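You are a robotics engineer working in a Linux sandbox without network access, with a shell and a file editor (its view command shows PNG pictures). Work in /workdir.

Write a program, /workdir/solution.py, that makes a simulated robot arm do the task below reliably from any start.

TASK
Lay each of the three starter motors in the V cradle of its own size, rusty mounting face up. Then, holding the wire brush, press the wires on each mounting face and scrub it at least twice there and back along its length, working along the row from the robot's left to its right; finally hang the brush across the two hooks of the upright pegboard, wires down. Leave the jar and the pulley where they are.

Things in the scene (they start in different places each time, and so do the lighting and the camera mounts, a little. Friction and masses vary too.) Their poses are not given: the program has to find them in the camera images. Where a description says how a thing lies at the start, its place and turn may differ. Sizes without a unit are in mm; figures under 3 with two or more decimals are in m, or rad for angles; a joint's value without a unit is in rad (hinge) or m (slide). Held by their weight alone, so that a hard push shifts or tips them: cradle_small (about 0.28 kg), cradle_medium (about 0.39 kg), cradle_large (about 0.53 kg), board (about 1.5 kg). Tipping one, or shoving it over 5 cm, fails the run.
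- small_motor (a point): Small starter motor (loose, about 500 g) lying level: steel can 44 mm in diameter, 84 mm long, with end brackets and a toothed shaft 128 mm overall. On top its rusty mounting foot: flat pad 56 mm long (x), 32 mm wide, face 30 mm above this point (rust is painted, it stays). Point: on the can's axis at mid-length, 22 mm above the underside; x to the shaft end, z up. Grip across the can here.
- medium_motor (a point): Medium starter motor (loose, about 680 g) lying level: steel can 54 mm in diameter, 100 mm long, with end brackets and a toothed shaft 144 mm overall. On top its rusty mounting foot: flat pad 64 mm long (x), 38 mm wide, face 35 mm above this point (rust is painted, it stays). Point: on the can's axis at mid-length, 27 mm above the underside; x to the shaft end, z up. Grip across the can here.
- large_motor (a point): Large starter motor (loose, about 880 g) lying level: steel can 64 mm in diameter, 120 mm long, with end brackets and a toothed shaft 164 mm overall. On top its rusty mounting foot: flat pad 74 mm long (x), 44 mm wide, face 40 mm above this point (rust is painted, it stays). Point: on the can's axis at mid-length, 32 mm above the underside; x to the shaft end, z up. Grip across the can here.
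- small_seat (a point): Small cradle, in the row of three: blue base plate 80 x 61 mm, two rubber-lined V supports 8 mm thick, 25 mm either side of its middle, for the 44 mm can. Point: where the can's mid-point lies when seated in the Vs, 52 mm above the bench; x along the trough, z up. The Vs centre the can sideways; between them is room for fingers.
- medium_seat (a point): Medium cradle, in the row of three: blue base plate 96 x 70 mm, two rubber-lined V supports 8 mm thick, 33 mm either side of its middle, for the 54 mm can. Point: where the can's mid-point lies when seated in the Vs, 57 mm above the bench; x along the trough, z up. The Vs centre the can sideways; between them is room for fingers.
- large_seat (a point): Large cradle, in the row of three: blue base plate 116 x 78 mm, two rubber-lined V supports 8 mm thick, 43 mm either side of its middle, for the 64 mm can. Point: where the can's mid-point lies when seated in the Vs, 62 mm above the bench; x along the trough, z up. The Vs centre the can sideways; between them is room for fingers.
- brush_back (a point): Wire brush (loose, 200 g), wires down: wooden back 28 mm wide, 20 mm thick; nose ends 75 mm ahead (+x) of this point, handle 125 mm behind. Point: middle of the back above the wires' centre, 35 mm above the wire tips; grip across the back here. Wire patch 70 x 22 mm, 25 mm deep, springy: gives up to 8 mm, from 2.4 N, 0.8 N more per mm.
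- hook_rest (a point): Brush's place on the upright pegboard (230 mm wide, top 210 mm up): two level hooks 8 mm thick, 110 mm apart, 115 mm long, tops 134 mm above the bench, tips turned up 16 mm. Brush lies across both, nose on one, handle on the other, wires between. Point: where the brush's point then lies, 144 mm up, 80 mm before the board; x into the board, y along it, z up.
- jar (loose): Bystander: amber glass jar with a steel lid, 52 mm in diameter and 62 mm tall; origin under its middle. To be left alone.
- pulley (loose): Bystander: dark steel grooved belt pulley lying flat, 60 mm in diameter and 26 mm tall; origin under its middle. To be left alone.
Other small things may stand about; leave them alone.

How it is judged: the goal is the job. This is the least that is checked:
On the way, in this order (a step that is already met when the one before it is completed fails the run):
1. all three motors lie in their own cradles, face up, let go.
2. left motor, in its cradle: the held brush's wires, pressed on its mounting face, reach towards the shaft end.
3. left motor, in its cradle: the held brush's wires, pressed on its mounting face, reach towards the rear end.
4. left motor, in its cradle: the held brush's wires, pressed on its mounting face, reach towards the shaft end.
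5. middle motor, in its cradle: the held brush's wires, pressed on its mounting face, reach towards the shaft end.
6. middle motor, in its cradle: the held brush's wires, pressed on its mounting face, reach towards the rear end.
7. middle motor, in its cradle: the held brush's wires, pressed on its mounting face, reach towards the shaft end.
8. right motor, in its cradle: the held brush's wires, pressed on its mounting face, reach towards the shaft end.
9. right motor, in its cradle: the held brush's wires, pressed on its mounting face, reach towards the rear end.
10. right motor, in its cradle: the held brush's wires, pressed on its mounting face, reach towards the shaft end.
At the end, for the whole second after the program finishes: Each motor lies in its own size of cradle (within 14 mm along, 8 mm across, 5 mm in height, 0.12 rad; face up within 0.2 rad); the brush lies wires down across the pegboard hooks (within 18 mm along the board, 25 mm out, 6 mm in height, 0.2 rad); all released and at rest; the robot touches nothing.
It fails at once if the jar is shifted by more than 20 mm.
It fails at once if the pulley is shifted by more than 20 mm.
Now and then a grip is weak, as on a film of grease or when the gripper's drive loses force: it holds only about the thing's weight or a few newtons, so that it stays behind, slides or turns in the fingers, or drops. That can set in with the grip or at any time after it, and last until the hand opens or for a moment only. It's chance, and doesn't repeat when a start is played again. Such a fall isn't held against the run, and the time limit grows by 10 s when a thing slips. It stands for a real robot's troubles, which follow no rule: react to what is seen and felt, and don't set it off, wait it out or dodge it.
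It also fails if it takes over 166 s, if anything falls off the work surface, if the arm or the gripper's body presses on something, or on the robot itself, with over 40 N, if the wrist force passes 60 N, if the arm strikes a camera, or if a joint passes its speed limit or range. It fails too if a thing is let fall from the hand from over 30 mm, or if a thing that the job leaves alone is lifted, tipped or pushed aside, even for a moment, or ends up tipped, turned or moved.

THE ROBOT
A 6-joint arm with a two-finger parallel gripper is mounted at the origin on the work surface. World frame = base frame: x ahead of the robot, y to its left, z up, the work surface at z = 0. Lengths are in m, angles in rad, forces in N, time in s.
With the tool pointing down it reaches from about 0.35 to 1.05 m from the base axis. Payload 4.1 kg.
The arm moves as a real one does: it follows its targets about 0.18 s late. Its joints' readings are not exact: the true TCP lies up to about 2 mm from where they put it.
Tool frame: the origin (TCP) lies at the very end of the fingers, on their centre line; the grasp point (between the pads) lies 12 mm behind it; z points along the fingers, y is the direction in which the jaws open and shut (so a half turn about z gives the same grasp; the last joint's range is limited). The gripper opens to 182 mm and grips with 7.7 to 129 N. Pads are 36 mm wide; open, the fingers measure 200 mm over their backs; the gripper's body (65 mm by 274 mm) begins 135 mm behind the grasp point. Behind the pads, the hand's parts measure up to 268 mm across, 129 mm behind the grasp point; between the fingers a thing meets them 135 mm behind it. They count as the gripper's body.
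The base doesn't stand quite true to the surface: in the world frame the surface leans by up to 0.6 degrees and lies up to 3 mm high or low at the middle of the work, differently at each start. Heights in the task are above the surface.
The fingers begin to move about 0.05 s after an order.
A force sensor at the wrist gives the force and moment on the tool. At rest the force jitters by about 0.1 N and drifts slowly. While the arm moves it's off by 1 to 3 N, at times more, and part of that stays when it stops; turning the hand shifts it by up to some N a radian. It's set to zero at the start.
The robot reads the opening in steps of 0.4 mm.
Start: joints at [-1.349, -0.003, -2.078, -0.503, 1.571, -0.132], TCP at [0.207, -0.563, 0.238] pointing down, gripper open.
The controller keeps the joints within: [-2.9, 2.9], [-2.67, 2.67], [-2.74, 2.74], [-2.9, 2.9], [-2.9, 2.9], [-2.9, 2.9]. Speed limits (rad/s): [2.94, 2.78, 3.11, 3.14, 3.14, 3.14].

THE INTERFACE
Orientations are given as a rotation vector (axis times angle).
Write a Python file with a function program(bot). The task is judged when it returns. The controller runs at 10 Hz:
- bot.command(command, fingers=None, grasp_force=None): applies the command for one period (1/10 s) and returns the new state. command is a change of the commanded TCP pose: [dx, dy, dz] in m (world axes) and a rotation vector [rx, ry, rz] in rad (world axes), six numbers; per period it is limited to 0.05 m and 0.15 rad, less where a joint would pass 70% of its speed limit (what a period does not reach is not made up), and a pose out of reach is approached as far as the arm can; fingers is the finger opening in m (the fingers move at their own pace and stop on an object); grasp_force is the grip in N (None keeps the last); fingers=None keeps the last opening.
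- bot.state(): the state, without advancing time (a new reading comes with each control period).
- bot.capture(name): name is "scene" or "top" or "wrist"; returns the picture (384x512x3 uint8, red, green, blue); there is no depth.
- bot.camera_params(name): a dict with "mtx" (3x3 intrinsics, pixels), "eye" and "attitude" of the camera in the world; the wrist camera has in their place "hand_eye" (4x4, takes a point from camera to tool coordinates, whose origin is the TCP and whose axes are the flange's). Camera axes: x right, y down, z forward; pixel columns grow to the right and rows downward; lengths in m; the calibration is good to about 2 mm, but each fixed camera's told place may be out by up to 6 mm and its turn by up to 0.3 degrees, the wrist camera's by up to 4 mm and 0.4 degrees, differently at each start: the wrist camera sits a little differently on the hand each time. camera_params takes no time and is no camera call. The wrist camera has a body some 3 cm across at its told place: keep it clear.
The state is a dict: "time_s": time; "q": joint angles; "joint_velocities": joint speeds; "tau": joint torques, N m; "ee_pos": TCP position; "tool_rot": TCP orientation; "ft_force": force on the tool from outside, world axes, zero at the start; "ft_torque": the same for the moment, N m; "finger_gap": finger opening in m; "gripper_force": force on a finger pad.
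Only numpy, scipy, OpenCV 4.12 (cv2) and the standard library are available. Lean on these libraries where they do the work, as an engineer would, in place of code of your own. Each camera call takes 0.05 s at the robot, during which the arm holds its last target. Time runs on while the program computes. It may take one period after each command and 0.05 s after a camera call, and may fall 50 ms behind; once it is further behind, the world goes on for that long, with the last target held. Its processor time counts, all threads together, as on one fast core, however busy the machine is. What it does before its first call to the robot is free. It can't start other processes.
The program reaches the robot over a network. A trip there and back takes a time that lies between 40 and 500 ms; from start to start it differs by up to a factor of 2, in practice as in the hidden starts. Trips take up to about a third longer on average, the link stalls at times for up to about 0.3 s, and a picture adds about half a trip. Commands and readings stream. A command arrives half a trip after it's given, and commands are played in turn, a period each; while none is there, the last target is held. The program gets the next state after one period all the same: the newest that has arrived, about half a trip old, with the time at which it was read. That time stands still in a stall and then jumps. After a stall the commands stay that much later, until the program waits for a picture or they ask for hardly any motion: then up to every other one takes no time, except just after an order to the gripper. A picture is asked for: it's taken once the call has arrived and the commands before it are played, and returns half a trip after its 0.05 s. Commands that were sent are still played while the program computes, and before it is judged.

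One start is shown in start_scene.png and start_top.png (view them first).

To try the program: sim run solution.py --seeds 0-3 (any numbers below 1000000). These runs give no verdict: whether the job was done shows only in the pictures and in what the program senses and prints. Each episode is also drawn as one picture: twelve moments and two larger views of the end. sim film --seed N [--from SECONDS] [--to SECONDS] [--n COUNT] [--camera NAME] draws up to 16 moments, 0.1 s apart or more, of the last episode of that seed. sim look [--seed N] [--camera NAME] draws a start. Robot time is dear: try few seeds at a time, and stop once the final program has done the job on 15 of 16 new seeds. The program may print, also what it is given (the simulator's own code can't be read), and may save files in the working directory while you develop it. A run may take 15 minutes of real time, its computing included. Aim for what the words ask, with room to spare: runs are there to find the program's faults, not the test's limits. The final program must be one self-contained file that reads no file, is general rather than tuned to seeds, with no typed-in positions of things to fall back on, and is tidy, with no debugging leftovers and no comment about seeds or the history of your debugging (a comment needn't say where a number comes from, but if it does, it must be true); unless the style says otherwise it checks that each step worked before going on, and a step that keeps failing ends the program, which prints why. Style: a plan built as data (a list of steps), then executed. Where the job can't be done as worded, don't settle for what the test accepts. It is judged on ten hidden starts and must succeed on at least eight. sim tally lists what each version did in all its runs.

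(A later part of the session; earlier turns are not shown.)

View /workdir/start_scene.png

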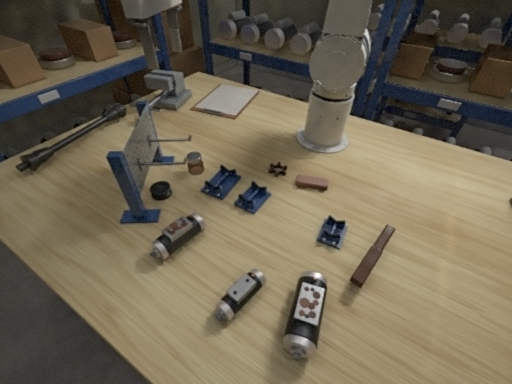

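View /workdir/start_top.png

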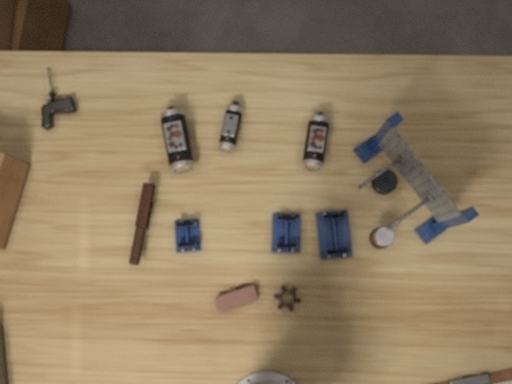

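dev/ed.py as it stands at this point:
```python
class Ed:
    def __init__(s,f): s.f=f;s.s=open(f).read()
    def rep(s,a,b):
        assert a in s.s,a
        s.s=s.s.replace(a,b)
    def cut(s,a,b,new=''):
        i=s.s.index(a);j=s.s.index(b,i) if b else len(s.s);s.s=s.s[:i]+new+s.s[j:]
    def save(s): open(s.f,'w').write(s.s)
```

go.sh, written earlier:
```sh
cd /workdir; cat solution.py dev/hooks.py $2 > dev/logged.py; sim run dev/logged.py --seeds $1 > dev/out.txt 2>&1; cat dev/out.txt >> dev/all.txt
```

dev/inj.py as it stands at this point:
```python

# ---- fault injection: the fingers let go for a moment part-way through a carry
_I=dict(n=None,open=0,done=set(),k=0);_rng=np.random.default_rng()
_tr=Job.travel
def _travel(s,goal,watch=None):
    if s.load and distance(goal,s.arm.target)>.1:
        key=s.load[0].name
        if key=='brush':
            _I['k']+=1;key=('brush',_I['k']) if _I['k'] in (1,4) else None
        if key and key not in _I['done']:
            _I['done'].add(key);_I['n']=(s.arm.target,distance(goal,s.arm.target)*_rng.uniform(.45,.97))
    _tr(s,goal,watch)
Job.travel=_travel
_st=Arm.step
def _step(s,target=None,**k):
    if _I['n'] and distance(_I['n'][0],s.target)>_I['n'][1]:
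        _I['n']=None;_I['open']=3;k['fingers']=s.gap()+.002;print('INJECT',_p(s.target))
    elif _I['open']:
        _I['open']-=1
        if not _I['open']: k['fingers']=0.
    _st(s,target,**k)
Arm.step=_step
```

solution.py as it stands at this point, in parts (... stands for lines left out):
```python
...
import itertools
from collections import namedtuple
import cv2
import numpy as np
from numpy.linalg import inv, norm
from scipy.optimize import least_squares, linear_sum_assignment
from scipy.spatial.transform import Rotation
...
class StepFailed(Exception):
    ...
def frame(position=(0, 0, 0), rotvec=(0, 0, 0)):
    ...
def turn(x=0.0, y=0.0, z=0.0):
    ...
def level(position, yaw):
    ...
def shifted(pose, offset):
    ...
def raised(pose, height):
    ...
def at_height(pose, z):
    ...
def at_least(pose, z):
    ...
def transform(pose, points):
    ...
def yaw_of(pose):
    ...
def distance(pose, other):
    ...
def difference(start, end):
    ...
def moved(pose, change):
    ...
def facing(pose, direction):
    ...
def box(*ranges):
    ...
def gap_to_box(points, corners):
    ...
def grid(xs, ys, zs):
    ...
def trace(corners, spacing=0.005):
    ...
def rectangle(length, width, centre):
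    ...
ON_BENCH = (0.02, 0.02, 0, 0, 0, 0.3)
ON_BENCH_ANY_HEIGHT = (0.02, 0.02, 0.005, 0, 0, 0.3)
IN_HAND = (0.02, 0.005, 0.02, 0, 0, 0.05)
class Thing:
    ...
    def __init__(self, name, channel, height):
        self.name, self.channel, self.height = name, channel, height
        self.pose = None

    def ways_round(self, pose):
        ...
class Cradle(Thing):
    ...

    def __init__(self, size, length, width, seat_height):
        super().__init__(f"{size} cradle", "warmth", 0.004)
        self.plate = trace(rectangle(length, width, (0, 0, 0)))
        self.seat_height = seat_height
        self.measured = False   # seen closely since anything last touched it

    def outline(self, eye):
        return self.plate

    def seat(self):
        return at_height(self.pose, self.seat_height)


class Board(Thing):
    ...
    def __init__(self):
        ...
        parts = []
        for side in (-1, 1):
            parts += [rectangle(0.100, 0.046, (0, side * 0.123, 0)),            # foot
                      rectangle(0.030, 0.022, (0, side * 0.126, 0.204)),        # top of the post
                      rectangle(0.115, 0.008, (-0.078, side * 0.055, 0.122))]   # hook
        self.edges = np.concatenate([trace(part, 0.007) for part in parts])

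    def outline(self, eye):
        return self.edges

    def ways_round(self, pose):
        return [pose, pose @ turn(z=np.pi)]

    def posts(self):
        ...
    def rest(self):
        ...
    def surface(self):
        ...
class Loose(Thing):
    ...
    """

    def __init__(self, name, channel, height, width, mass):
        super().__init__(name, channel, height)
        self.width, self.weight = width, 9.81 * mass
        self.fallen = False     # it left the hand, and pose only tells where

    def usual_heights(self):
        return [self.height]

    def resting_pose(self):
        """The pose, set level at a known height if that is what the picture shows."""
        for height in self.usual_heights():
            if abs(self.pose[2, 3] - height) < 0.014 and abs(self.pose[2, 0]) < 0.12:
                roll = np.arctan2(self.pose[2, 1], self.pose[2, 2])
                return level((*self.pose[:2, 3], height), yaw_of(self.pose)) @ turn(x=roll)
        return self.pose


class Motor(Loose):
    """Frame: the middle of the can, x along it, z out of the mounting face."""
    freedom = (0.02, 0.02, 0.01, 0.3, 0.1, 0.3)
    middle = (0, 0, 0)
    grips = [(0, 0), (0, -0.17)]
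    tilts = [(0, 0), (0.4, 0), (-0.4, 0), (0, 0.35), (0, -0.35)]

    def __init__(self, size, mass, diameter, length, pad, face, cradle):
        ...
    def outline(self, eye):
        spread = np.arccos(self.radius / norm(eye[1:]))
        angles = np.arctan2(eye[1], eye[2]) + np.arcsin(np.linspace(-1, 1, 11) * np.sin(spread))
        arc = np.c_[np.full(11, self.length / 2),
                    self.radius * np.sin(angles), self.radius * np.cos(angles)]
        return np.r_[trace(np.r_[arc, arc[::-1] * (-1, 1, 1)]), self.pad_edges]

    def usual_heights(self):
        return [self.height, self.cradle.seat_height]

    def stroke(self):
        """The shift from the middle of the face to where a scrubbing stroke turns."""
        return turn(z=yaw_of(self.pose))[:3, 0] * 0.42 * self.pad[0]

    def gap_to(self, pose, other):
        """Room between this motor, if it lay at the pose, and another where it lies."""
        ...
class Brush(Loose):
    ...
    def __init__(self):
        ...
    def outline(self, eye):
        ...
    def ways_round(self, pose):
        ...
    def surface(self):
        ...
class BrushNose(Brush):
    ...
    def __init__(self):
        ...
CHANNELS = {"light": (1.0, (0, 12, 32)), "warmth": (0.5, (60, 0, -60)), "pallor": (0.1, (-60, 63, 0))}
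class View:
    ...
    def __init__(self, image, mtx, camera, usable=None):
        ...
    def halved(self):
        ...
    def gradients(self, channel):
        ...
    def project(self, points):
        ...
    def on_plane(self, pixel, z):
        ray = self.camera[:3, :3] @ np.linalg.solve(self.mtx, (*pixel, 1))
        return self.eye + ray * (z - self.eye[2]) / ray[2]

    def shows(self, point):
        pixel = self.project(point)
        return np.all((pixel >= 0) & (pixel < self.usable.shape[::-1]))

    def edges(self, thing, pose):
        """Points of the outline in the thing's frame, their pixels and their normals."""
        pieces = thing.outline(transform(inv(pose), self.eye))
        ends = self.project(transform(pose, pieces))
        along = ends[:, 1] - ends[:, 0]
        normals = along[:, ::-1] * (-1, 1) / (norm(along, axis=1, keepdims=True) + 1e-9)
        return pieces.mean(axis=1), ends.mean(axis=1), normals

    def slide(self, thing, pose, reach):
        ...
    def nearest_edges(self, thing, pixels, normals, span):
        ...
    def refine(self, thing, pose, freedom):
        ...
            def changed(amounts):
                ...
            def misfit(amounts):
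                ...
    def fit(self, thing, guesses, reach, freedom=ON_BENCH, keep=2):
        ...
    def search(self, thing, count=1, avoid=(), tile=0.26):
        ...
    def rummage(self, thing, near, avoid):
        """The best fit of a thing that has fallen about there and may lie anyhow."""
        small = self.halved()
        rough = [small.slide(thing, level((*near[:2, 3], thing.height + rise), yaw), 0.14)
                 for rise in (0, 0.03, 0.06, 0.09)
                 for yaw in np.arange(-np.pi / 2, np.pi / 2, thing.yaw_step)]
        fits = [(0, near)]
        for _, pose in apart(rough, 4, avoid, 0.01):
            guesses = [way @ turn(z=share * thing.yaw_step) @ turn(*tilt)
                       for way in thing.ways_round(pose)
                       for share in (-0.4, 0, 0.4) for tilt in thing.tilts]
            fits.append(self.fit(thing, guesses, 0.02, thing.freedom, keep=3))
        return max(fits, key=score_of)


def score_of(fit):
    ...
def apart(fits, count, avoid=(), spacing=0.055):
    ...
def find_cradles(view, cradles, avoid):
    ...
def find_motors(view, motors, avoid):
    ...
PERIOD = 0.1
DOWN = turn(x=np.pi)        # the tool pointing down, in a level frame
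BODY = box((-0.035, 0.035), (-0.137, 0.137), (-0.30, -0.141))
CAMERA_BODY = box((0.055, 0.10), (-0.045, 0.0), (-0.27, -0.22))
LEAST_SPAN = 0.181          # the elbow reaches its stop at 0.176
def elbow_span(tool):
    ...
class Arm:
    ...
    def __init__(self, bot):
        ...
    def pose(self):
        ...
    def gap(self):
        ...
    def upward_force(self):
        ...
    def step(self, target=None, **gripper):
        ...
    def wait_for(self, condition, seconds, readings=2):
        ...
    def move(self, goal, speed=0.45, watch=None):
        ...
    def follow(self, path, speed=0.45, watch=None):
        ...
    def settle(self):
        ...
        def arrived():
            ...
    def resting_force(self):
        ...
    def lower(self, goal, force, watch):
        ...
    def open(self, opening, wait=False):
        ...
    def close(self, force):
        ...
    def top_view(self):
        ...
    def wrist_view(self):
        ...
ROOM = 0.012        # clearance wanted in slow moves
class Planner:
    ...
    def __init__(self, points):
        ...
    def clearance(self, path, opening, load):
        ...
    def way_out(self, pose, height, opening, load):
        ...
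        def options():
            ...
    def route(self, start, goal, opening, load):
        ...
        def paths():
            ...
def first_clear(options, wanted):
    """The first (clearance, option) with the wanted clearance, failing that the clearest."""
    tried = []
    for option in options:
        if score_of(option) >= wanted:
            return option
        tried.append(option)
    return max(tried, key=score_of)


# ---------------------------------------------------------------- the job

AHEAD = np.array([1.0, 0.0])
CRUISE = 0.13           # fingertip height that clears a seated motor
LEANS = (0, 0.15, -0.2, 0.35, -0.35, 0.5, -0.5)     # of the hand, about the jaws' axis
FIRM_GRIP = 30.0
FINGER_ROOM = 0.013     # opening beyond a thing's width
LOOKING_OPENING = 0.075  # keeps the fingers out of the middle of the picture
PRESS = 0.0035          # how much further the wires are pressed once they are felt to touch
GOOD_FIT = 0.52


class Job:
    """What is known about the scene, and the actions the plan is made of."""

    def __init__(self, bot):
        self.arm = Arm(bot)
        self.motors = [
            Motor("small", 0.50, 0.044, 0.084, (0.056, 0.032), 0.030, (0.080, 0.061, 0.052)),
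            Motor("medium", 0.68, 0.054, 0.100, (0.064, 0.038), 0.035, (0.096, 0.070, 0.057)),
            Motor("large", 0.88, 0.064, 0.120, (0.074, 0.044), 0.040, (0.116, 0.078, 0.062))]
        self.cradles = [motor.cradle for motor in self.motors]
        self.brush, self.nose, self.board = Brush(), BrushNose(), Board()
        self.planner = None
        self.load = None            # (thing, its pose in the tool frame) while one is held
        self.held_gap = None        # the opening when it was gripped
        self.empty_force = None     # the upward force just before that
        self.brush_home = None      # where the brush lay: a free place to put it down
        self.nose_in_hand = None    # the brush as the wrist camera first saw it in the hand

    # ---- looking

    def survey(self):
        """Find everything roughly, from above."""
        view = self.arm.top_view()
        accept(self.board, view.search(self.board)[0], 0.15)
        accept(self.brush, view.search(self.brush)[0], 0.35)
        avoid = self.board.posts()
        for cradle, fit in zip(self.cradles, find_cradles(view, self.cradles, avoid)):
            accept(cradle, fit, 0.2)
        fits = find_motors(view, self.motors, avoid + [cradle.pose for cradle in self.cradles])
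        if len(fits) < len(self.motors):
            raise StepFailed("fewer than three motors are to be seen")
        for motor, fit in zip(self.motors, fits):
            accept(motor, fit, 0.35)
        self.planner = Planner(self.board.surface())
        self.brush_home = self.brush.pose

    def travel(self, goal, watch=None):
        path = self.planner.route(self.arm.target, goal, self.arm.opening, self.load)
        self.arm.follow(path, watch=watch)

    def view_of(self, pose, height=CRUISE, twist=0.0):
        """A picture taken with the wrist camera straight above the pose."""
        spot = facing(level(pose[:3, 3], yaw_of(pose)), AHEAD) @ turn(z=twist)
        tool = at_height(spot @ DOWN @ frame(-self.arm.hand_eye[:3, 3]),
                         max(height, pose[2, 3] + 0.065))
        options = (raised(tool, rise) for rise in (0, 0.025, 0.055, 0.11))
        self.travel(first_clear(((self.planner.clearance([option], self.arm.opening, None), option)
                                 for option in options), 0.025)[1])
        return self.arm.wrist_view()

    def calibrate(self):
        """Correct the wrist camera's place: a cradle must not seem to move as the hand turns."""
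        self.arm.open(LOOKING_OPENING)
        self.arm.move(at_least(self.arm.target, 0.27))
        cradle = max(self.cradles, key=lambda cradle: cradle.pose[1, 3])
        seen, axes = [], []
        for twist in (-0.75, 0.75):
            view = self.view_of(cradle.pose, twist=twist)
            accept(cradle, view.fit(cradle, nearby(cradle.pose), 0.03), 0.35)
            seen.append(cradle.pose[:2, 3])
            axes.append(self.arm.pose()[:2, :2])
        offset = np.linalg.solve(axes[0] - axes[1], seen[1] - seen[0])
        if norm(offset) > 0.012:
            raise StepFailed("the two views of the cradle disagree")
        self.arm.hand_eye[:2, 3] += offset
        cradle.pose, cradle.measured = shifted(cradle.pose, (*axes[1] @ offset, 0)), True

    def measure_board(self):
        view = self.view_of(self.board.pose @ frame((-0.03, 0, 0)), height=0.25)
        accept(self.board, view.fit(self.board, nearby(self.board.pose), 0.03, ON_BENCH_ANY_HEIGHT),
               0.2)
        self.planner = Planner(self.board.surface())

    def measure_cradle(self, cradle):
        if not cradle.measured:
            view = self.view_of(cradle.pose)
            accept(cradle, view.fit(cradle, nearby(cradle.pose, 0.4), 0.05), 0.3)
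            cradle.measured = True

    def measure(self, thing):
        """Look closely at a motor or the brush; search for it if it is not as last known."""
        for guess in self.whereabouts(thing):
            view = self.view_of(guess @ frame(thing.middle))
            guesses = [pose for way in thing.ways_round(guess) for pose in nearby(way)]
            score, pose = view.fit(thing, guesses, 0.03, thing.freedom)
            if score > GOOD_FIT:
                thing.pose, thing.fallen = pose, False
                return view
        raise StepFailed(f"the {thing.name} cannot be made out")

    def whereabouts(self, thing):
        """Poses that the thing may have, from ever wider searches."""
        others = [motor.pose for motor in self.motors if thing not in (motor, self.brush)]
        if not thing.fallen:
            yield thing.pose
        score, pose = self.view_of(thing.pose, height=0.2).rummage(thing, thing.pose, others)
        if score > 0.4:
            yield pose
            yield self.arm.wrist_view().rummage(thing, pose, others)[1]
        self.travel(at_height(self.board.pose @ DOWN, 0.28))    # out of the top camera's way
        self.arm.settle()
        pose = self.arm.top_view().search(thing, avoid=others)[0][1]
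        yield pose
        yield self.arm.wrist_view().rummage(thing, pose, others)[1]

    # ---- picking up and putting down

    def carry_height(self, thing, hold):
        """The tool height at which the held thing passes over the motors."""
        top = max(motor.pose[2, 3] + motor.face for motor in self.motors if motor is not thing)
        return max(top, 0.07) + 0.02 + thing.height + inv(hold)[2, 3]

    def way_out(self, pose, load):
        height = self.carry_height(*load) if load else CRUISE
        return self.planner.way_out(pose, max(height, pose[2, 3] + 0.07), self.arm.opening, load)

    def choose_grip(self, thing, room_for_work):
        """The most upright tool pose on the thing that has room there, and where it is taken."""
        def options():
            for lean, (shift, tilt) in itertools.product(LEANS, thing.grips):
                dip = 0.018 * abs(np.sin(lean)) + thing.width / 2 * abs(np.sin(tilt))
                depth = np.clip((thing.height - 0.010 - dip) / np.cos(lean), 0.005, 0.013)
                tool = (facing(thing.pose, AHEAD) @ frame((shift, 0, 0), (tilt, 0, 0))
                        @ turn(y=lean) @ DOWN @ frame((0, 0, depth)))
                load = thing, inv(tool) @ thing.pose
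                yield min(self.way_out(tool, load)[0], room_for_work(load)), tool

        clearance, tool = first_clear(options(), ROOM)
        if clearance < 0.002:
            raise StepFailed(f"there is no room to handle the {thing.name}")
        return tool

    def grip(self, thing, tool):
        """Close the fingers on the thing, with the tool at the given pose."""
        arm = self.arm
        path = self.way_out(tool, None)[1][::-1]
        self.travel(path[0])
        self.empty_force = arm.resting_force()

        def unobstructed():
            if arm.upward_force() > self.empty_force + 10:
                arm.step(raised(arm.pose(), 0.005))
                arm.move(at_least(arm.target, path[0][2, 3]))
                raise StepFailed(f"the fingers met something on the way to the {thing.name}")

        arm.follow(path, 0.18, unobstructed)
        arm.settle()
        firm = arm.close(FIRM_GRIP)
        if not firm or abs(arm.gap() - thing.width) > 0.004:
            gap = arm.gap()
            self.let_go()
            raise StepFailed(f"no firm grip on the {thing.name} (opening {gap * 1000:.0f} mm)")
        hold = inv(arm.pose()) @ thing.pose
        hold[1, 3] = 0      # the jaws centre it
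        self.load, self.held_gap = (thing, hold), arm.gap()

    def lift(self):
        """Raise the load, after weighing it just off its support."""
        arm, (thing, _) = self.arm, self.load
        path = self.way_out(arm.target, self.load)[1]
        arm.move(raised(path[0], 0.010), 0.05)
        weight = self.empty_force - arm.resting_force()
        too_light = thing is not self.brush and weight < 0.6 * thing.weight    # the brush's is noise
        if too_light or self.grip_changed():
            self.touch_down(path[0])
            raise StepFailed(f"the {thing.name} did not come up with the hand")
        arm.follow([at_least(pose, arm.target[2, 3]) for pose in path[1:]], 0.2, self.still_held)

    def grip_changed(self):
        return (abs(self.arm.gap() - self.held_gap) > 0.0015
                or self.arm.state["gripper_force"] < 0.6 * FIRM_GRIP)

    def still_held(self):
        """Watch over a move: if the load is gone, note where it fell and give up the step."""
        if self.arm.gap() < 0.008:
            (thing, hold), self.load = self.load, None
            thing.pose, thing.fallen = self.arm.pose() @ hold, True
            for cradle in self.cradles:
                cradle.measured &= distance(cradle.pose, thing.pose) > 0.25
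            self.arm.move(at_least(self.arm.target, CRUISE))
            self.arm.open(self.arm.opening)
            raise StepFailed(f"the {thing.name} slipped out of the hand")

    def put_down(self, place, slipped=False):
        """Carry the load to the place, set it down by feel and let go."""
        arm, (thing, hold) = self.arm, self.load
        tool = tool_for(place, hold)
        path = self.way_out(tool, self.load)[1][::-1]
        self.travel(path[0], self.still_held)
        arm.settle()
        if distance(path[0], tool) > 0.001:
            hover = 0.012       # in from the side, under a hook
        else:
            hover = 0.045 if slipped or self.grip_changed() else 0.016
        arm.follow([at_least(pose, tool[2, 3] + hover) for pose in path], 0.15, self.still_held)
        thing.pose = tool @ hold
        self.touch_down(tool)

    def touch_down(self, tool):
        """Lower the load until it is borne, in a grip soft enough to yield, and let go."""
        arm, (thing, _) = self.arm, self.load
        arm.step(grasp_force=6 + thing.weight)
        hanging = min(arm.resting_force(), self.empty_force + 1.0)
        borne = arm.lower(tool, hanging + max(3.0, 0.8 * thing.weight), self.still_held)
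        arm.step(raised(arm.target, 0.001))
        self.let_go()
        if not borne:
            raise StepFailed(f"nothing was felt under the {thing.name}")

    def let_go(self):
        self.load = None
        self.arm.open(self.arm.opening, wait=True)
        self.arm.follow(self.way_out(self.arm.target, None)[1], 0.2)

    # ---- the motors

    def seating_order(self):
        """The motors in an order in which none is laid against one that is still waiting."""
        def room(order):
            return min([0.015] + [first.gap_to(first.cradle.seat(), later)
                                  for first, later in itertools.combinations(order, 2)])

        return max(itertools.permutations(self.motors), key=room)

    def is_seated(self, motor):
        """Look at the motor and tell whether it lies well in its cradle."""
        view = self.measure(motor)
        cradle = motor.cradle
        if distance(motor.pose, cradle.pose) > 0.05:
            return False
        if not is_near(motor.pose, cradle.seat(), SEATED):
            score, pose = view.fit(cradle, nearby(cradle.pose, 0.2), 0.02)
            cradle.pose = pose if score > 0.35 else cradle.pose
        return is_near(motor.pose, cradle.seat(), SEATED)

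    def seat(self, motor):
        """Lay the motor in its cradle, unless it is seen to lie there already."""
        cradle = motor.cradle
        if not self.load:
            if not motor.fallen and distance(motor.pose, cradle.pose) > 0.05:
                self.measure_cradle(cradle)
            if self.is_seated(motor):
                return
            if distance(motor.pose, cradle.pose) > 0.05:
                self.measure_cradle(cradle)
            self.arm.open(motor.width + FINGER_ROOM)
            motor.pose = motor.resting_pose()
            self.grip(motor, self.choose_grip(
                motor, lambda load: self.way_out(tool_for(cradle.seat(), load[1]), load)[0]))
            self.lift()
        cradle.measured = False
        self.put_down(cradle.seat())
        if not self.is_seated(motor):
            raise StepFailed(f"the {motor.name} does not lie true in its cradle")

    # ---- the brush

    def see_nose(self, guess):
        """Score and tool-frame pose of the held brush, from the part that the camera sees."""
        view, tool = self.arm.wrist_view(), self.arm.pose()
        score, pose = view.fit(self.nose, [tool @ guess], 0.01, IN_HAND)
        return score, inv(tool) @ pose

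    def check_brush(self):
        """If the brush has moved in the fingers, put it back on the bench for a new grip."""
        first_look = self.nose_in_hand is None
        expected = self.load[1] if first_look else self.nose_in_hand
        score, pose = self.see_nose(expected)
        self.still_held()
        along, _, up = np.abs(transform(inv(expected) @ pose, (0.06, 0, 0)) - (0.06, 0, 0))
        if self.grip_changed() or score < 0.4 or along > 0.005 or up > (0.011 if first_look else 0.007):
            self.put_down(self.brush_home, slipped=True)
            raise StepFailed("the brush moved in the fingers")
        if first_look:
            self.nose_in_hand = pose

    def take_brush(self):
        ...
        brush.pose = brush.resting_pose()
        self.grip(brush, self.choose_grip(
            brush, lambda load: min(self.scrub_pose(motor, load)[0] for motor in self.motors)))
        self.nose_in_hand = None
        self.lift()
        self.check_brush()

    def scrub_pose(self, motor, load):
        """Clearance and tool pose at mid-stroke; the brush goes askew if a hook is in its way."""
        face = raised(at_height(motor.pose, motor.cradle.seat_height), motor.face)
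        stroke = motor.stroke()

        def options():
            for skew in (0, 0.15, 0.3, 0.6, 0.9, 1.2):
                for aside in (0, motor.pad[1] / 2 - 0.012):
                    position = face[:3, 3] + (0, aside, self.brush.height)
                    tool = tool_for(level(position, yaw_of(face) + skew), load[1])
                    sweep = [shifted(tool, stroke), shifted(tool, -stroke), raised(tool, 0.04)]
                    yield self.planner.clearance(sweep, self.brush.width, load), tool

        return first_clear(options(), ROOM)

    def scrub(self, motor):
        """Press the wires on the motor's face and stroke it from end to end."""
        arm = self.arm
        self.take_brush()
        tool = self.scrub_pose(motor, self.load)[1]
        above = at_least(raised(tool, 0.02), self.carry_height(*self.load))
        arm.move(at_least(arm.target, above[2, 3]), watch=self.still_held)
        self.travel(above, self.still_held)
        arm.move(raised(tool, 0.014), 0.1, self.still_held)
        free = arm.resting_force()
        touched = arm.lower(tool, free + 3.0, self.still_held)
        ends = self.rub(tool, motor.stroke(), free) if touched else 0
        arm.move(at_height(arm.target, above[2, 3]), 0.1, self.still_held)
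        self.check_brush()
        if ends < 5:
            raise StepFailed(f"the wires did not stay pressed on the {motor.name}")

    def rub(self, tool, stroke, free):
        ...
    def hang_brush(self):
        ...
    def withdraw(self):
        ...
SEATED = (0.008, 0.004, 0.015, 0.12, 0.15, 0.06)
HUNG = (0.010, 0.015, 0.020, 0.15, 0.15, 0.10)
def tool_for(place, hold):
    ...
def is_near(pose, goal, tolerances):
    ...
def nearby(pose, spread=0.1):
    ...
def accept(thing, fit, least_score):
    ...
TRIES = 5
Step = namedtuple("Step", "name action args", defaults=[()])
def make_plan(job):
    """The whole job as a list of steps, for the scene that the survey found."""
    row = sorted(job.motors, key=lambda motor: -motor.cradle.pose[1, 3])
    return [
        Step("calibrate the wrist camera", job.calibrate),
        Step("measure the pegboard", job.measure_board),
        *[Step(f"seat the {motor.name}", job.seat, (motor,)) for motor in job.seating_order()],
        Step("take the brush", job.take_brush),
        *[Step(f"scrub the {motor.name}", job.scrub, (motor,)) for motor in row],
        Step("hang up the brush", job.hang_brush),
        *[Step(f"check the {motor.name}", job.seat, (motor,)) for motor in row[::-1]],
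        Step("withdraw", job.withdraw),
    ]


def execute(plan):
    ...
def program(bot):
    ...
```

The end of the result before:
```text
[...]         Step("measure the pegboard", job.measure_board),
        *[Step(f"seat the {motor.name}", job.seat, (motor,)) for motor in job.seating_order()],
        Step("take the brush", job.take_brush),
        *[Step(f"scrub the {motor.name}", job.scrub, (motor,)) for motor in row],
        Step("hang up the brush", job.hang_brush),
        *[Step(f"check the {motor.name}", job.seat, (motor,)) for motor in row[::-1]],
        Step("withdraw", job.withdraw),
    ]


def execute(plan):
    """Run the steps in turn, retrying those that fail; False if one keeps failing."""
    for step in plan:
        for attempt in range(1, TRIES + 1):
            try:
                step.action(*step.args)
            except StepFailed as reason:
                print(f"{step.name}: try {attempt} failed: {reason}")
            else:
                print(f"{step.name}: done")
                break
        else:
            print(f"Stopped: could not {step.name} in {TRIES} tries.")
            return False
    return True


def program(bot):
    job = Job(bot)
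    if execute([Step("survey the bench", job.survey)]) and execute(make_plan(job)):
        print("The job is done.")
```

```bash
cd /workdir/dev; python3 - <<'E'
from ed import Ed
e=Ed('../solution.py')
# appearance
e.cut('    def usual_heights(self):\n        return [self.height]\n','class Motor','''    def looks_right(self, view, pose):
        """Whether the colours inside the outline suit the thing."""
        return True

    def rest_on(self, heights):
        """Set the pose level at one of these heights, if that is what the picture showed."""
        for height in heights:
            if abs(self.pose[2, 3] - height) < 0.014 and abs(self.pose[2, 0]) < 0.12:
                roll = np.arctan2(self.pose[2, 1], self.pose[2, 2])
                self.pose = level((*self.pose[:2, 3], height), yaw_of(self.pose)) @ turn(x=roll)
                return True
        return False


''')
e.cut('    def usual_heights','    def stroke(','''    def looks_right(self, view, pose):
        """A face that is brighter than the can, and not the blue of a cradle."""
        spread = np.linspace(-0.4, 0.4, 7)
        face = view.colour(pose, grid(spread * self.pad[0], spread * self.pad[1], [self.face]))
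        end = self.length / 2 - 0.005
        can = view.colour(pose, grid((-end, end), spread * self.width, [0.8 * self.radius]))
        return face[0] > 1.25 * can[0] and face[2] < 1.7 * face[0]

''')
e.rep('''    def edges(self, thing, pose):''','''    def colour(self, pose, points):
        """The median colour, relative to the bench's, at points given in the pose's frame."""
        pixels = np.float32([self.project(transform(pose, points))])
        return np.median(cv2.remap(self.colours, pixels, None, cv2.INTER_LINEAR)[0], axis=0)

    def edges(self, thing, pose):''')
e.rep("apart(rough, 4, avoid, 0.01)","apart([fit for fit in rough if thing.looks_right(self, fit[1])],\n                             4, avoid, 0.01)")
e.rep('''        rough = [small.slide(thing, level((*near[:2, 3], thing.height + rise), yaw), 0.14)
                 for rise in (0, 0.03, 0.06, 0.09)
''','''        rough = [small.slide(thing, level((*near[:2, 3], thing.height + rise), yaw), reach)
                 for rise in (0, 0.03, 0.06, 0.09) for reach in (0.05, 0.15)
''')
e.rep("            if score > GOOD_FIT:","            if score > SURE_FIT or score > FAIR_FIT and thing.looks_right(view, pose):")
e.rep("GOOD_FIT = 0.52","FAIR_FIT, SURE_FIT = 0.5, 0.7")
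# flags
e.cut('''        self.measured = False   #''','\n    def outline')
e.rep("        self.pose = None\n","        self.pose = None\n        self.measured = False   # seen closely since anything last touched it or fell near it\n")
e.rep("thing.pose, thing.fallen = pose, False","thing.pose, thing.fallen, thing.measured = pose, False, True")
e.rep('''            for cradle in self.cradles:
                cradle.measured &= distance(cradle.pose, thing.pose) > 0.25''','''            for other in self.cradles + self.motors:
                other.measured &= distance(other.pose, thing.pose) > 0.17''')
# carry lane
e.rep('''        self.travel(path[0], self.still_held)
        arm.settle()
''','''        for goal in [*self.lead_in(path[0]), path[0]]:
            self.travel(goal, self.still_held)
        arm.settle()
''')
e.rep('''    def put_down(''','''    def lead_in(self, goal):
        """A waypoint from which a motor comes to its cradle lengthwise, passing over no other.

        Should it slip, it then lands flat on the bench or in the trough instead of rolling off.
        """
        if self.load[0] is self.brush or distance(self.arm.target, goal) < 0.1:
            return []
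        lane = max(cradle.pose[0, 3] for cradle in self.cradles) + 0.15
        for ahead in np.linspace(lane - goal[0, 3], 0.04, 5):
            point = shifted(goal, ahead * turn(z=yaw_of(goal))[:3, 0])
            if self.planner.clearance([self.arm.target, point, goal],
                                      self.arm.opening, self.load) > 0.025:
                return [point]
        return []

    def put_down(''')
e.cut('    def seating_order','    def is_seated','''    def seating_order(self):
        """An order in which no motor is laid against a waiting one, and few are carried over one."""
        def merit(order):
            room, crossings = 0.012, 0
            for first, later in itertools.combinations(order, 2):
                room = min(room, first.gap_to(first.cradle.seat(), later))
                low, high = sorted((first.pose[1, 3], first.cradle.pose[1, 3]))
                crossings += low - 0.06 < later.pose[1, 3] < high + 0.06
            return room, -crossings

        return max(itertools.permutations(self.motors), key=merit)

''')
e.rep("            motor.pose = motor.resting_pose()\n","            motor.rest_on([motor.height, cradle.seat_height])\n")
e.rep('''    # ---- the brush
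''','''    def reseat(self, motor):
        """Look again at a motor that may have been disturbed, and put it right."""
        if not motor.measured:
            self.seat(motor)

    # ---- the brush
''')
e.cut('    def check_brush','    def scrub_pose','''    def check_brush(self, support):
        """If the brush has moved in the fingers, put it down on the support for a new grip."""
        first_look = self.nose_in_hand is None
        expected = self.load[1] if first_look else self.nose_in_hand
        score, pose = self.see_nose(expected)
        self.still_held()
        along, _, up = transform(inv(expected), pose[:3, 3])
        seen = score > 0.5
        if (self.grip_changed() or not seen or abs(along) > 0.005
                or abs(up) > (0.012 if first_look else 0.007)):
            if seen and abs(up) < 0.02:
                self.load = self.brush, self.load[1] @ frame((along, 0, 0))
            self.put_down(support, slipped=True)
            raise StepFailed("the brush moved in the fingers")
        if first_look:
            self.nose_in_hand = pose

    def take_brush(self):
        """Pick up the brush from wherever it lies, unless it is in the hand already."""
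        if self.load:
            return
        brush = self.brush
        self.arm.open(LOOKING_OPENING)
        self.measure(brush)
        self.arm.open(brush.width + FINGER_ROOM + 0.005)
        supports = [self.board.rest()] + [self.on_face(motor) for motor in self.motors]
        lies_well = brush.rest_on([brush.height] + [support[2, 3] for support in supports
                                                    if distance(support, brush.pose) < 0.05])
        self.grip(brush, self.choose_grip(
            brush, lambda load: min(self.scrub_pose(motor, load)[0] for motor in self.motors)))
        self.nose_in_hand = None
        self.lift()
        self.check_brush(brush.pose if lies_well else self.brush_home)

    def on_face(self, motor):
        """The pose of the brush standing on the middle of a seated motor's face."""
        height = motor.cradle.seat_height + motor.face + self.brush.height
        return level((*motor.pose[:2, 3], height), yaw_of(motor.pose))

''')
e.rep('''        face = raised(at_height(motor.pose, motor.cradle.seat_height), motor.face)
        stroke = motor.stroke()
''','''        face, stroke = self.on_face(motor), motor.stroke()
''')
e.rep('''                    position = face[:3, 3] + (0, aside, self.brush.height)
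                    tool = tool_for(level(position, yaw_of(face) + skew), load[1])
''','''                    tool = tool_for(shifted(face, (0, aside, 0)) @ turn(z=skew), load[1])
''')
e.rep("[tool @ guess], 0.01, IN_HAND","[tool @ guess], 0.035, IN_HAND")
e.rep('''        arm.move(at_height(arm.target, above[2, 3]), 0.1, self.still_held)
        self.check_brush()
''','''        motor.measured = False
        arm.move(raised(tool, 0.015), 0.1, self.still_held)
        self.check_brush(tool @ self.load[1] @ frame((0.01, 0, 0)))     # its weight is to the rear
''')
e.rep('''        for goal in [*self.lead_in''','''        if distance(arm.target, tool) > 0.05:
            arm.move(at_least(arm.target, self.carry_height(thing, hold)), watch=self.still_held)
        for goal in [*self.lead_in''')
e.rep('''        Step("take the brush"''','''        *[Step(f"check the {motor.name}", job.reseat, (motor,)) for motor in row[::-1]],
        Step("take the brush"''')
e.rep('''job.seat, (motor,)) for motor in row[::-1]''','''job.reseat, (motor,)) for motor in row[::-1]''')
e.save()
e=Ed('inj.py');e.rep("_rng.uniform(.45,.97)","_rng.uniform(.2,.97)");e.rep("key=s.load[0].name\n","key=s.load[0].name\n        if key=='medium motor' and 'first' not in _I['done']: _I['done'].add('first');key=None\n");e.save()
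E
bash go.sh 2-4 dev/inj.py; grep -v 'near True\|nose\|lower True\|rub 6\|: done' out.txt
```

```text
seed 2: stopped at 114.13 s: the force at the wrist passed 60 N (114.13 s, 3.0 s of it while the program computed)
  peaks (forces smoothed over 0.04 s; joint_speed as a share of its limit): {'wrist_N': 79.27, 'joint_speed': 0.45}
  printed:
    5.8   .fit Cradle small cradle 0.66 [467.2  96.7   4. ] rpy [  0.    0.  -11.6]
    8.4   .fit Cradle small cradle 0.64 [469.4  91.8   4. ] rpy [ 0.   0.  -8.9]
    8.4   .cal [ 3.5 -2.   0. ]
    11.1   .fit Board pegboard 0.39 [ 595.9 -360.5    3.1] rpy [  0.   0. -96.]
    13.2   .fit Motor small motor 0.82 [692.4  52.9  17.6] rpy [ 0.2  0.4 21.7]
    18.9 INJECT [546.   88.8 111.6] rpy [-314.1   -0.3   -8.9]
    20.3 seat the small motor: try 1 failed: the small motor slipped out of the hand
    21.9   .fit Motor small motor 0.33 [452.9 109.2  68.8] rpy [ -36.    -5.  -166.4]
    21.9   .fit Motor small motor 0.51 [536.6  86.   18.2] rpy [-0.4 24.7 -7.3]
    21.9   .fit Motor small motor 0.24 [504.8  98.6  80.2] rpy [-2.2 38.7 85.1]
    21.9   .fit Motor small motor 0.39 [484.1 140.7 120.6] rpy [  34.6    1.4 -158.7]
    23.6   .fit Motor small motor 0.74 [555.7  86.   18.7] rpy [ 1.3 11.2 -8.3]
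    24.9   .fit Cradle small cradle 0.66 [463.8  96.8   4. ] rpy [ 0.  0. -6.]
    37.8   .fit Motor small motor 0.71 [465.3  95.8  48.3] rpy [-1.5  1.2 -7.3]
    39.4   .fit Cradle medium cradle 0.62 [454.9 -43.7   4. ] rpy [ 0.   0.  -9.7]
    41.1   .fit Motor medium motor 0.79 [631.  -78.6  22.4] rpy [ 0.7  0.5 -9.3]
    53.0   .fit Motor medium motor 0.75 [455.6 -40.6  55.5] rpy [  1.3   0.7 -11.5]
    54.3   .fit Cradle large cradle 0.74 [ 445.9 -147.3    4. ] rpy [ 0.   0.  -9.5]
    56.4   .fit Motor large motor 0.74 [608.9 192.9  29.2] rpy [  0.7   0.3 -10.9]
    61.9 INJECT [518.4   3.2 131. ] rpy [-313.8   -0.2  -10.1]
    63.4 seat the large motor: try 1 failed: the large motor slipped out of the hand
    64.9   .fit Motor large motor 0.4 [505.9 -27.3  93. ] rpy [ -5.9   2.2 -40.1]
    64.9   .fit Motor large motor 0.35 [456.6 -94.8 128. ] rpy [-38.7  -3.6 123. ]
    64.9   .fit Motor large motor 0.34 [463.4 -87.1 127.9] rpy [-42.8  -0.6 142.1]
    64.9   .fit Motor large motor 0.67 [509.9   5.1  28.8] rpy [ -2.5   0.4 -40.8]
    67.1   .fit Motor large motor 0.7 [507.5   6.6  28.7] rpy [ -1.3   0.2 -42. ]
    68.8   .fit Cradle large cradle 0.68 [ 445.2 -147.4    4. ] rpy [ 0.  0. -9.]
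    72.3 seat the large motor: try 2 failed: the fingers met something on the way to the large motor
    73.8   .fit Motor large motor 0.73 [507.9   7.3  29.5] rpy [  1.    0.8 -42.9]
    86.1   .fit Motor large motor 0.79 [ 446.4 -147.    59.3] rpy [-0.3  1.3 -9.7]
    87.5   .fit Motor medium motor 0.56 [454.5 -50.4  56.2] rpy [ -4.6  -0.6 -31.5]
    87.5   .near False [  0.2  -6.7  -0.8  -4.6  -0.1 -21.8]
    87.5   .fit Cradle medium cradle 0.45 [446.7 -54.7   4. ] rpy [  0.    0.  -32.8]
    87.5   .near False [ 5.9  6.6 -0.8 -4.6 -0.7  1.3]
    98.2   .fit Motor medium motor 0.52 [449.9 -49.7  53.9] rpy [ -1.3   0.1 -32.9]
    98.2   .near False [ 1.4  5.7 -3.1 -1.3  0.1 -0.1]
    98.2   .fit Cradle medium cradle 0.5 [443.4 -46.4   4. ] rpy [  0.    0.  -32.3]
    100.8   .fit Brush brush 0.91 [435.  368.6  33.3] rpy [ 0.  -1.2 29.2]
    107.1 INJECT [444.2 286.6 142.8] rpy [-314.2   -0.1   18.2]
    107.8 scrub the small motor: try 1 failed: the brush slipped out of the hand
    109.4   .fit Brush brush 0.61 [381.2 314.9 -19.1] rpy [  -0.1   -9.8 -288.8]
    109.4   .fit Brush brush 0.56 [446.9 309.7  32.4] rpy [ 0.   4.3 20.4]
    109.4   .fit Brush brush 0.44 [416.8 277.4 104.2] rpy [  -0.    -2.8 -290.6]
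    109.4   .fit Brush brush 0.44 [422.6 273.4 119.3] rpy [  -0.     1.6 -292.7]
    111.5   .fit Brush brush 0.6 [403.9 307.2 -21.5] rpy [  -0.2  -12.3 -293. ]
    111.6   .hold [402.4 306.9 -34.4] rpy [-313.9   12.3   21.2]
seed 3: ran (88.29 s, 6.57 s of it while the program computed)
  peaks (forces smoothed over 0.04 s; joint_speed as a share of its limit): {'wrist_N': 31.46, 'joint_speed': 0.46}
  printed:
    6.3   .fit Cradle large cradle 0.83 [479.3 158.2   4. ] rpy [  0.    0.  313.6]
    8.8   .fit Cradle large cradle 0.84 [479.6 156.7   4. ] rpy [  0.    0.  313.8]
    8.8   .cal [ 1.1 -0.2 -0. ]
    11.4   .fit Board pegboard 0.45 [ 585.2 -402.4    7.1] rpy [  0.    0.  -80.2]
    13.1   .fit Cradle medium cradle 0.76 [ 397.8 -185.6    4. ] rpy [  0.    0.  304.9]
    14.8   .fit Motor medium motor 0.76 [ 607.7 -111.3   23.4] rpy [  1.5  -1.6 -26.1]
    26.5   .fit Motor medium motor 0.72 [ 398.8 -183.4   53.5] rpy [-0.  -2.5 -8.9]
    28.5   .fit Motor large motor 0.75 [658.9  62.5  30.1] rpy [ 1.3 -1.5 18.1]
    34.6 seat the large motor: try 1 failed: the large motor did not come up with the hand
    35.9   .fit Motor large motor 0.76 [659.4  61.5  30.3] rpy [ 0.1 -1.5 17.6]
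    41.9 INJECT [555.5 157.3 129. ] rpy [314.1  -0.2  -0.4]
    43.2 seat the large motor: try 2 failed: the large motor slipped out of the hand
    44.6   .fit Motor large motor 0.51 [620.3  67.5  15.3] rpy [ 5.9 -3.8 22.9]
    44.6   .fit Motor large motor 0.29 [594.7  82.6 118.3] rpy [-6.  15.2 18.9]
    44.6   .fit Motor large motor 0.25 [514.4  38.   31.1] rpy [ 1.  29.9 34.8]
    44.6   .fit Motor large motor 0.24 [551.1 122.4  11.3] rpy [   3.5  -22.5 -128.7]
    46.6   .fit Motor large motor 0.47 [622.1  74.9  12. ] rpy [ 9.5 -2.5 22.3]
    46.9   .fit Motor large motor 0.38 [649.1 154.2  88.7] rpy [   0.1    2.1 -158. ]
    46.9   .fit Motor large motor 0.2 [555.  136.2  25. ] rpy [  -3.9   32.2 -129.8]
    46.9   .fit Motor large motor 0.27 [617.2 141.6 126.1] rpy [ -40.1    1.  -135.5]
    46.9   .fit Motor large motor 0.27 [588.9 103.5  87.8] rpy [  48.2    5.1 -140.1]
    49.7   .fit Motor large motor 0.37 [648.2 180.5  90.5] rpy [   1.8   -4.9 -155.4]
    55.6   .fit Motor large motor 0.39 [617.5  72.5  31.6] rpy [ 1.1 -0.8 22.8]
    55.9   .fit Motor large motor 0.42 [647.9 158.1  88.7] rpy [   2.4   38.  -149.6]
    55.9   .fit Motor large motor 0.27 [611.5 145.4 122. ] rpy [  -6.3   35.9 -148.5]
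    55.9   .fit Motor large motor 0.24 [641.7 107.3  89.8] rpy [ -41.5    1.  -158.3]
    55.9   .fit Motor large motor 0.26 [580.9 100.6  64.1] rpy [  50.     1.1 -130. ]
    59.4   .fit Motor large motor 0.34 [674.9 191.3  81.1] rpy [   0.6   34.  -156.1]
    59.4 seat the large motor: try 3 failed: the large motor cannot be made out
    62.0   .fit Motor large motor 0.31 [594.   82.6 119.5] rpy [-7.  16.2 18.9]
    62.0   .fit Motor large motor 0.36 [483.7  22.6  67.6] rpy [-45.   -2.1   0.3]
    62.0   .fit Motor large motor 0.18 [515.7 283.1 114.6] rpy [ 35.   -3.  -59.2]
    62.0   .fit Motor large motor 0.22 [532.2  55.1  58. ] rpy [ -0.9 -39.   32.7]
    67.7   .fit Motor large motor 0.18 [ 447.2 -522.    31.7] rpy [ -3.8  -5.9 -78.3]
    67.9   .fit Motor large motor 0.26 [ 525.5 -373.6  120. ] rpy [ -4.3  26.3 -66.5]
    67.9   .fit Motor large motor 0.37 [ 502.7 -382.9   34.6] rpy [ 10.   -0.3 -79.2]
    67.9   .fit Motor large motor 0.17 [ 510.5 -453.5  122. ] rpy [ 36.3   2.  -78.8]
    67.9   .fit Motor large motor 0.35 [ 494.  -391.5   58.9] rpy [ 34.4   1.1 -78.4]
    70.4   .fit Motor large motor 0.33 [ 491.8 -356.9   33.6] rpy [  9.6  -2.3 -80.2]
    70.4 seat the large motor: try 4 failed: the large motor cannot be made out
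    72.7   .fit Motor large motor 0.53 [621.6  68.1  16. ] rpy [ 6.  -6.5 23.6]
    72.7   .fit Motor large motor 0.31 [595.2  83.3 121.5] rpy [-6.3 13.2 19.5]
    72.7   .fit Motor large motor 0.22 [548.  118.   18.7] rpy [   1.4  -32.2 -116.6]
    72.7   .fit Motor large motor 0.23 [520.1  39.   32.4] rpy [ 1.1  6.8 40.3]
    74.8   .fit Motor large motor 0.5 [622.2  74.4  11.3] rpy [ 9.7 -2.9 22.4]
    75.1   .fit Motor large motor 0.28 [617.2 141.4 127.3] rpy [ -41.2    0.6 -135.8]
    75.1   .fit Motor large motor 0.42 [649.5 153.6  88.7] rpy [  -0.1    6.8 -156.6]
    75.1   .fit Motor large motor 0.22 [567.4 125.6  34.8] rpy [   1.3   -1.9 -108.4]
    75.1   .fit Motor large motor 0.2 [553.2  79.1  67. ] rpy [ -45.6   -2.  -123.1]
    78.5   .fit Motor large motor 0.36 [675.4 182.3  84.7] rpy [   0.8    4.1 -158. ]
    84.2   .fit Motor large motor 0.2 [ 466.5 -539.6   31.6] rpy [ -1.7  10.7 -76.5]
    84.4   .fit Motor large motor 0.26 [ 524.4 -374.6  121.8] rpy [ -1.8  29.2 -65.2]
    84.4   .fit Motor large motor 0.37 [ 499.6 -386.2   41.5] rpy [ 34.8   0.1 -79. ]
    84.4   .fit Motor large motor 0.36 [ 494.6 -391.4   55.9] rpy [ 33.9   0.5 -78.7]
    84.4   .fit Motor large motor 0.2 [ 296.7 -568.9   33.2] rpy [   0.3   -2.8 -147.5]
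    86.9   .fit Motor large motor 0.36 [ 530.3 -381.8   37.6] rpy [ 38.6  -0.3 -79.9]
    86.9 seat the large motor: try 5 failed: the large motor cannot be made out
    86.9 Stopped: could not seat the large motor in 5 tries.
    86.9 LOG dev/logs/57279.pkl
seed 4: ran (81.03 s, 8.4 s of it while the program computed)
  peaks (forces smoothed over 0.04 s; joint_speed as a share of its limit): {'wrist_N': 10.09, 'joint_speed': 0.46}
  printed:
    6.8   .fit Cradle small cradle 0.72 [434.3 127.3   4. ] rpy [  0.    0.  304.3]
    9.4   .fit Cradle small cradle 0.62 [435. 127.   4.] rpy [  0.    0.  302.5]
    9.4   .cal [ 0.2 -0.6 -0. ]
    12.1   .fit Board pegboard 0.42 [ 576.8 -360.9    8.2] rpy [  0.    0.  -93.8]
    14.5   .fit Motor small motor 0.9 [621.7 268.4  17.5] rpy [-0.3  0.2 22.3]
    19.8 INJECT [627.6 172.8 108.2] rpy [314.   -0.2   2.5]
    20.9 seat the small motor: try 1 failed: the small motor slipped out of the hand
    22.4   .fit Motor small motor 0.46 [616.4  93.3  24.2] rpy [-45.9  -5.7   4.1]
    22.4   .fit Motor small motor 0.42 [637.8  73.6  26.7] rpy [   0.7    1.8 -148.9]
    22.4   .fit Motor small motor 0.37 [630.3  92.5 111.3] rpy [  -4.9   -5.4 -149.2]
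    22.4   .fit Motor small motor 0.23 [607.8 102.9  46. ] rpy [-47.4   3.5 -44.8]
    24.0   .fit Motor small motor 0.53 [612.  121.3  20.6] rpy [-25.4  -0.2   7.5]
    24.3   .fit Motor small motor 0.41 [616.1  85.8  24. ] rpy [-5.9 -8.3  7.9]
    24.3   .fit Motor small motor 0.4 [638.9  74.4  33.2] rpy [   7.4    5.7 -146.2]
    24.3   .fit Motor small motor 0.28 [521.1  61.4  33.8] rpy [ -45.1   -4.  -130.6]
    24.3   .fit Motor small motor 0.22 [661.1 108.3  81.5] rpy [ 37.2   5.4 -84.6]
    25.7   .fit Motor small motor 0.4 [616.1  86.3  24. ] rpy [-2.7 -8.   8. ]
    30.9   .fit Motor small motor 0.06 [ 367.8 -574.    19.7] rpy [  5.    3.3 -48.1]
    31.2   .fit Motor small motor 0.42 [ 256.  -621.4   80.2] rpy [17.6  1.2 29.2]
    31.2   .fit Motor small motor 0.37 [ 262.1 -612.1  110.6] rpy [19.7 -0.1 26.4]
    31.2   .fit Motor small motor 0.3 [ 310.2 -599.7   86.5] rpy [   8.9   -5.8 -125.5]
    31.2   .fit Motor small motor 0.32 [ 264.2 -586.6  119.6] rpy [ -42.1   -9.1 -125. ]
    33.6   .fit Motor small motor 0.43 [ 238.1 -628.6   85.8] rpy [32.5 -3.4 29.8]
    33.6 seat the small motor: try 2 failed: the small motor cannot be made out
    37.5   .fit Motor small motor 0.48 [616.3  87.1  21.7] rpy [-6.1 -3.8  9.2]
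    37.5   .fit Motor small motor 0.43 [639.4  71.3  29.6] rpy [   2.8  -14.6 -156.8]
    37.5   .fit Motor small motor 0.38 [630.4  93.5 109.1] rpy [  -5.9   -0.3 -148.9]
    37.5   .fit Motor small motor 0.29 [607.9 116.1  50.8] rpy [ -0.8  28.  -27.9]
    39.4   .fit Motor small motor 0.4 [616.2  86.2  17.9] rpy [-3.  -5.9  7.8]
    39.7   .fit Motor small motor 0.4 [616.3  86.2  23.8] rpy [-3.3 -8.9  8.5]
    39.7   .fit Motor small motor 0.3 [627.7  86.2 108.9] rpy [   1.3    7.4 -145.8]
    39.7   .fit Motor small motor 0.44 [639.2  74.4  33.2] rpy [   8.7    7.  -146.3]
    39.7   .fit Motor small motor 0.24 [609.7  99.4  55. ] rpy [-43.5  -9.7 -44.7]
    42.9   .fit Motor small motor 0.36 [655.1  73.2  37.7] rpy [   8.     1.2 -153. ]
    47.9   .fit Motor small motor 0.53 [494.6  16.5  14.5] rpy [ -2.5  -4.2 -10.2]
    48.2   .fit Motor small motor 0.32 [449.  149.2  80.5] rpy [  -9.     7.7 -166.1]
    48.2   .fit Motor small motor 0.35 [558.  -32.9 113.1] rpy [   5.9   -3.4 -158.6]
    48.2   .fit Motor small motor 0.27 [493.3  98.2  86.1] rpy [-0.7 38.1  4.3]
    48.2   .fit Motor small motor 0.36 [453.4 116.  110.7] rpy [ -5.3 -22.6 144.7]
    51.2   .fit Motor small motor 0.38 [477.6 103.2 111.9] rpy [ -2.8  -8.9 156.6]
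    51.2 seat the small motor: try 3 failed: the small motor cannot be made out
    53.8   .fit Motor small motor 0.45 [616.4  87.3  22.5] rpy [-4.  -5.4  9.2]
    53.8   .fit Motor small motor 0.43 [637.3  74.5  30.3] rpy [   0.     2.  -148.9]
    53.8   .fit Motor small motor 0.39 [630.2  94.1 109.4] rpy [  45.9    7.7 -148.2]
    53.8   .fit Motor small motor 0.27 [607.8 115.5  54.8] rpy [ -2.9  30.6 -28.4]
    55.5   .fit Motor small motor 0.39 [616.   86.1  20.8] rpy [-3.2 -5.7  7.7]
    55.8   .fit Motor small motor 0.41 [616.3  85.8  27. ] rpy [-3.7  1.2  9.9]
    55.8   .fit Motor small motor 0.4 [639.7  72.9  31. ] rpy [   8.    -0.8 -148.2]
    55.8   .fit Motor small motor 0.34 [627.8  86.8 108.6] rpy [   2.8   10.  -145.4]
    55.8   .fit Motor small motor 0.26 [553.2 113.4  80.4] rpy [  6.8  -3.6 -17.2]
    57.0   .fit Motor small motor 0.39 [615.6  86.5  24.1] rpy [-2.   3.3  7.6]
    61.8   .fit Motor small motor 0.59 [482.7  18.1  13.1] rpy [-1.  20.2 -9.9]
    62.1   .fit Motor small motor 0.32 [448.8 148.9  80.5] rpy [  -8.1    6.8 -166. ]
    62.1   .fit Motor small motor 0.24 [493.   97.5  87.5] rpy [-0.6 38.9  2.2]
    62.1   .fit Motor small motor 0.14 [600.6  90.6  53.8] rpy [-46.2   1.6  62.2]
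    62.1   .fit Motor small motor 0.23 [407.2  53.2  52.6] rpy [ -3.9  43.2 114.7]
    65.3   .fit Motor small motor 0.27 [452.2 150.7  82.5] rpy [  -7.6    0.3 -160. ]
    65.3 seat the small motor: try 4 failed: the small motor cannot be made out
    68.1   .fit Motor small motor 0.48 [616.1  86.8  23. ] rpy [-5.8 -0.2  9.3]
    68.1   .fit Motor small motor 0.45 [637.4  74.9  31.3] rpy [   0.2    6.2 -149.4]
    68.1   .fit Motor small motor 0.38 [630.   91.6 116.2] rpy [  -5.9   -8.5 -149.8]
    68.1   .fit Motor small motor 0.26 [608.4 110.7  49.8] rpy [  2.2  13.5 -27.5]
    69.9   .fit Motor small motor 0.42 [615.5  85.7  22.4] rpy [-3.9 -7.1  7.4]
    70.2   .fit Motor small motor 0.41 [615.6  86.5  20.7] rpy [-3.   1.7  7.8]
    70.2   .fit Motor small motor 0.29 [628.3  85.8 105.7] rpy [  45.9    1.  -145.8]
    70.2   .fit Motor small motor 0.39 [639.4  74.4  31.7] rpy [ -45.2    6.9 -146.6]
    70.2   .fit Motor small motor 0.27 [547.9 112.7  78.4] rpy [ 4.7 29.8 -8.2]
    71.3   .fit Motor small motor 0.39 [615.9  86.   24.8] rpy [-3.3  1.4  9.2]
    76.1   .fit Motor small motor 0.54 [494.8  16.2  15.5] rpy [ -2.5  -5.7 -10.9]
    76.4   .fit Motor small motor 0.34 [448.9 149.2  80. ] rpy [  -9.1    7.4 -165.2]
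    76.4   .fit Motor small motor 0.26 [506.3 114.3  75.3] rpy [ -9.2 -30.6   4.1]
    76.4   .fit Motor small motor 0.34 [557.7 -32.5 114.5] rpy [   6.2   -3.1 -158.2]
    76.4   .fit Motor small motor 0.34 [453.8 115.9 112.7] rpy [ -4.8 -24.5 143.4]
    79.6   .fit Motor small motor 0.4 [540.9 -58.8 108.3] rpy [  -3.   -11.4 -157.4]
    79.6 seat the small motor: try 5 failed: the small motor cannot be made out
    79.6 Stopped: could not seat the small motor in 5 tries.
    79.6 LOG dev/logs/22046.pkl
seed 2 drawn, picture: /workdir/pics/film_17_2.png
seed 3 drawn, picture: /workdir/pics/film_17_3.png
seed 4 drawn, picture: /workdir/pics/film_17_4.png
3 run
```

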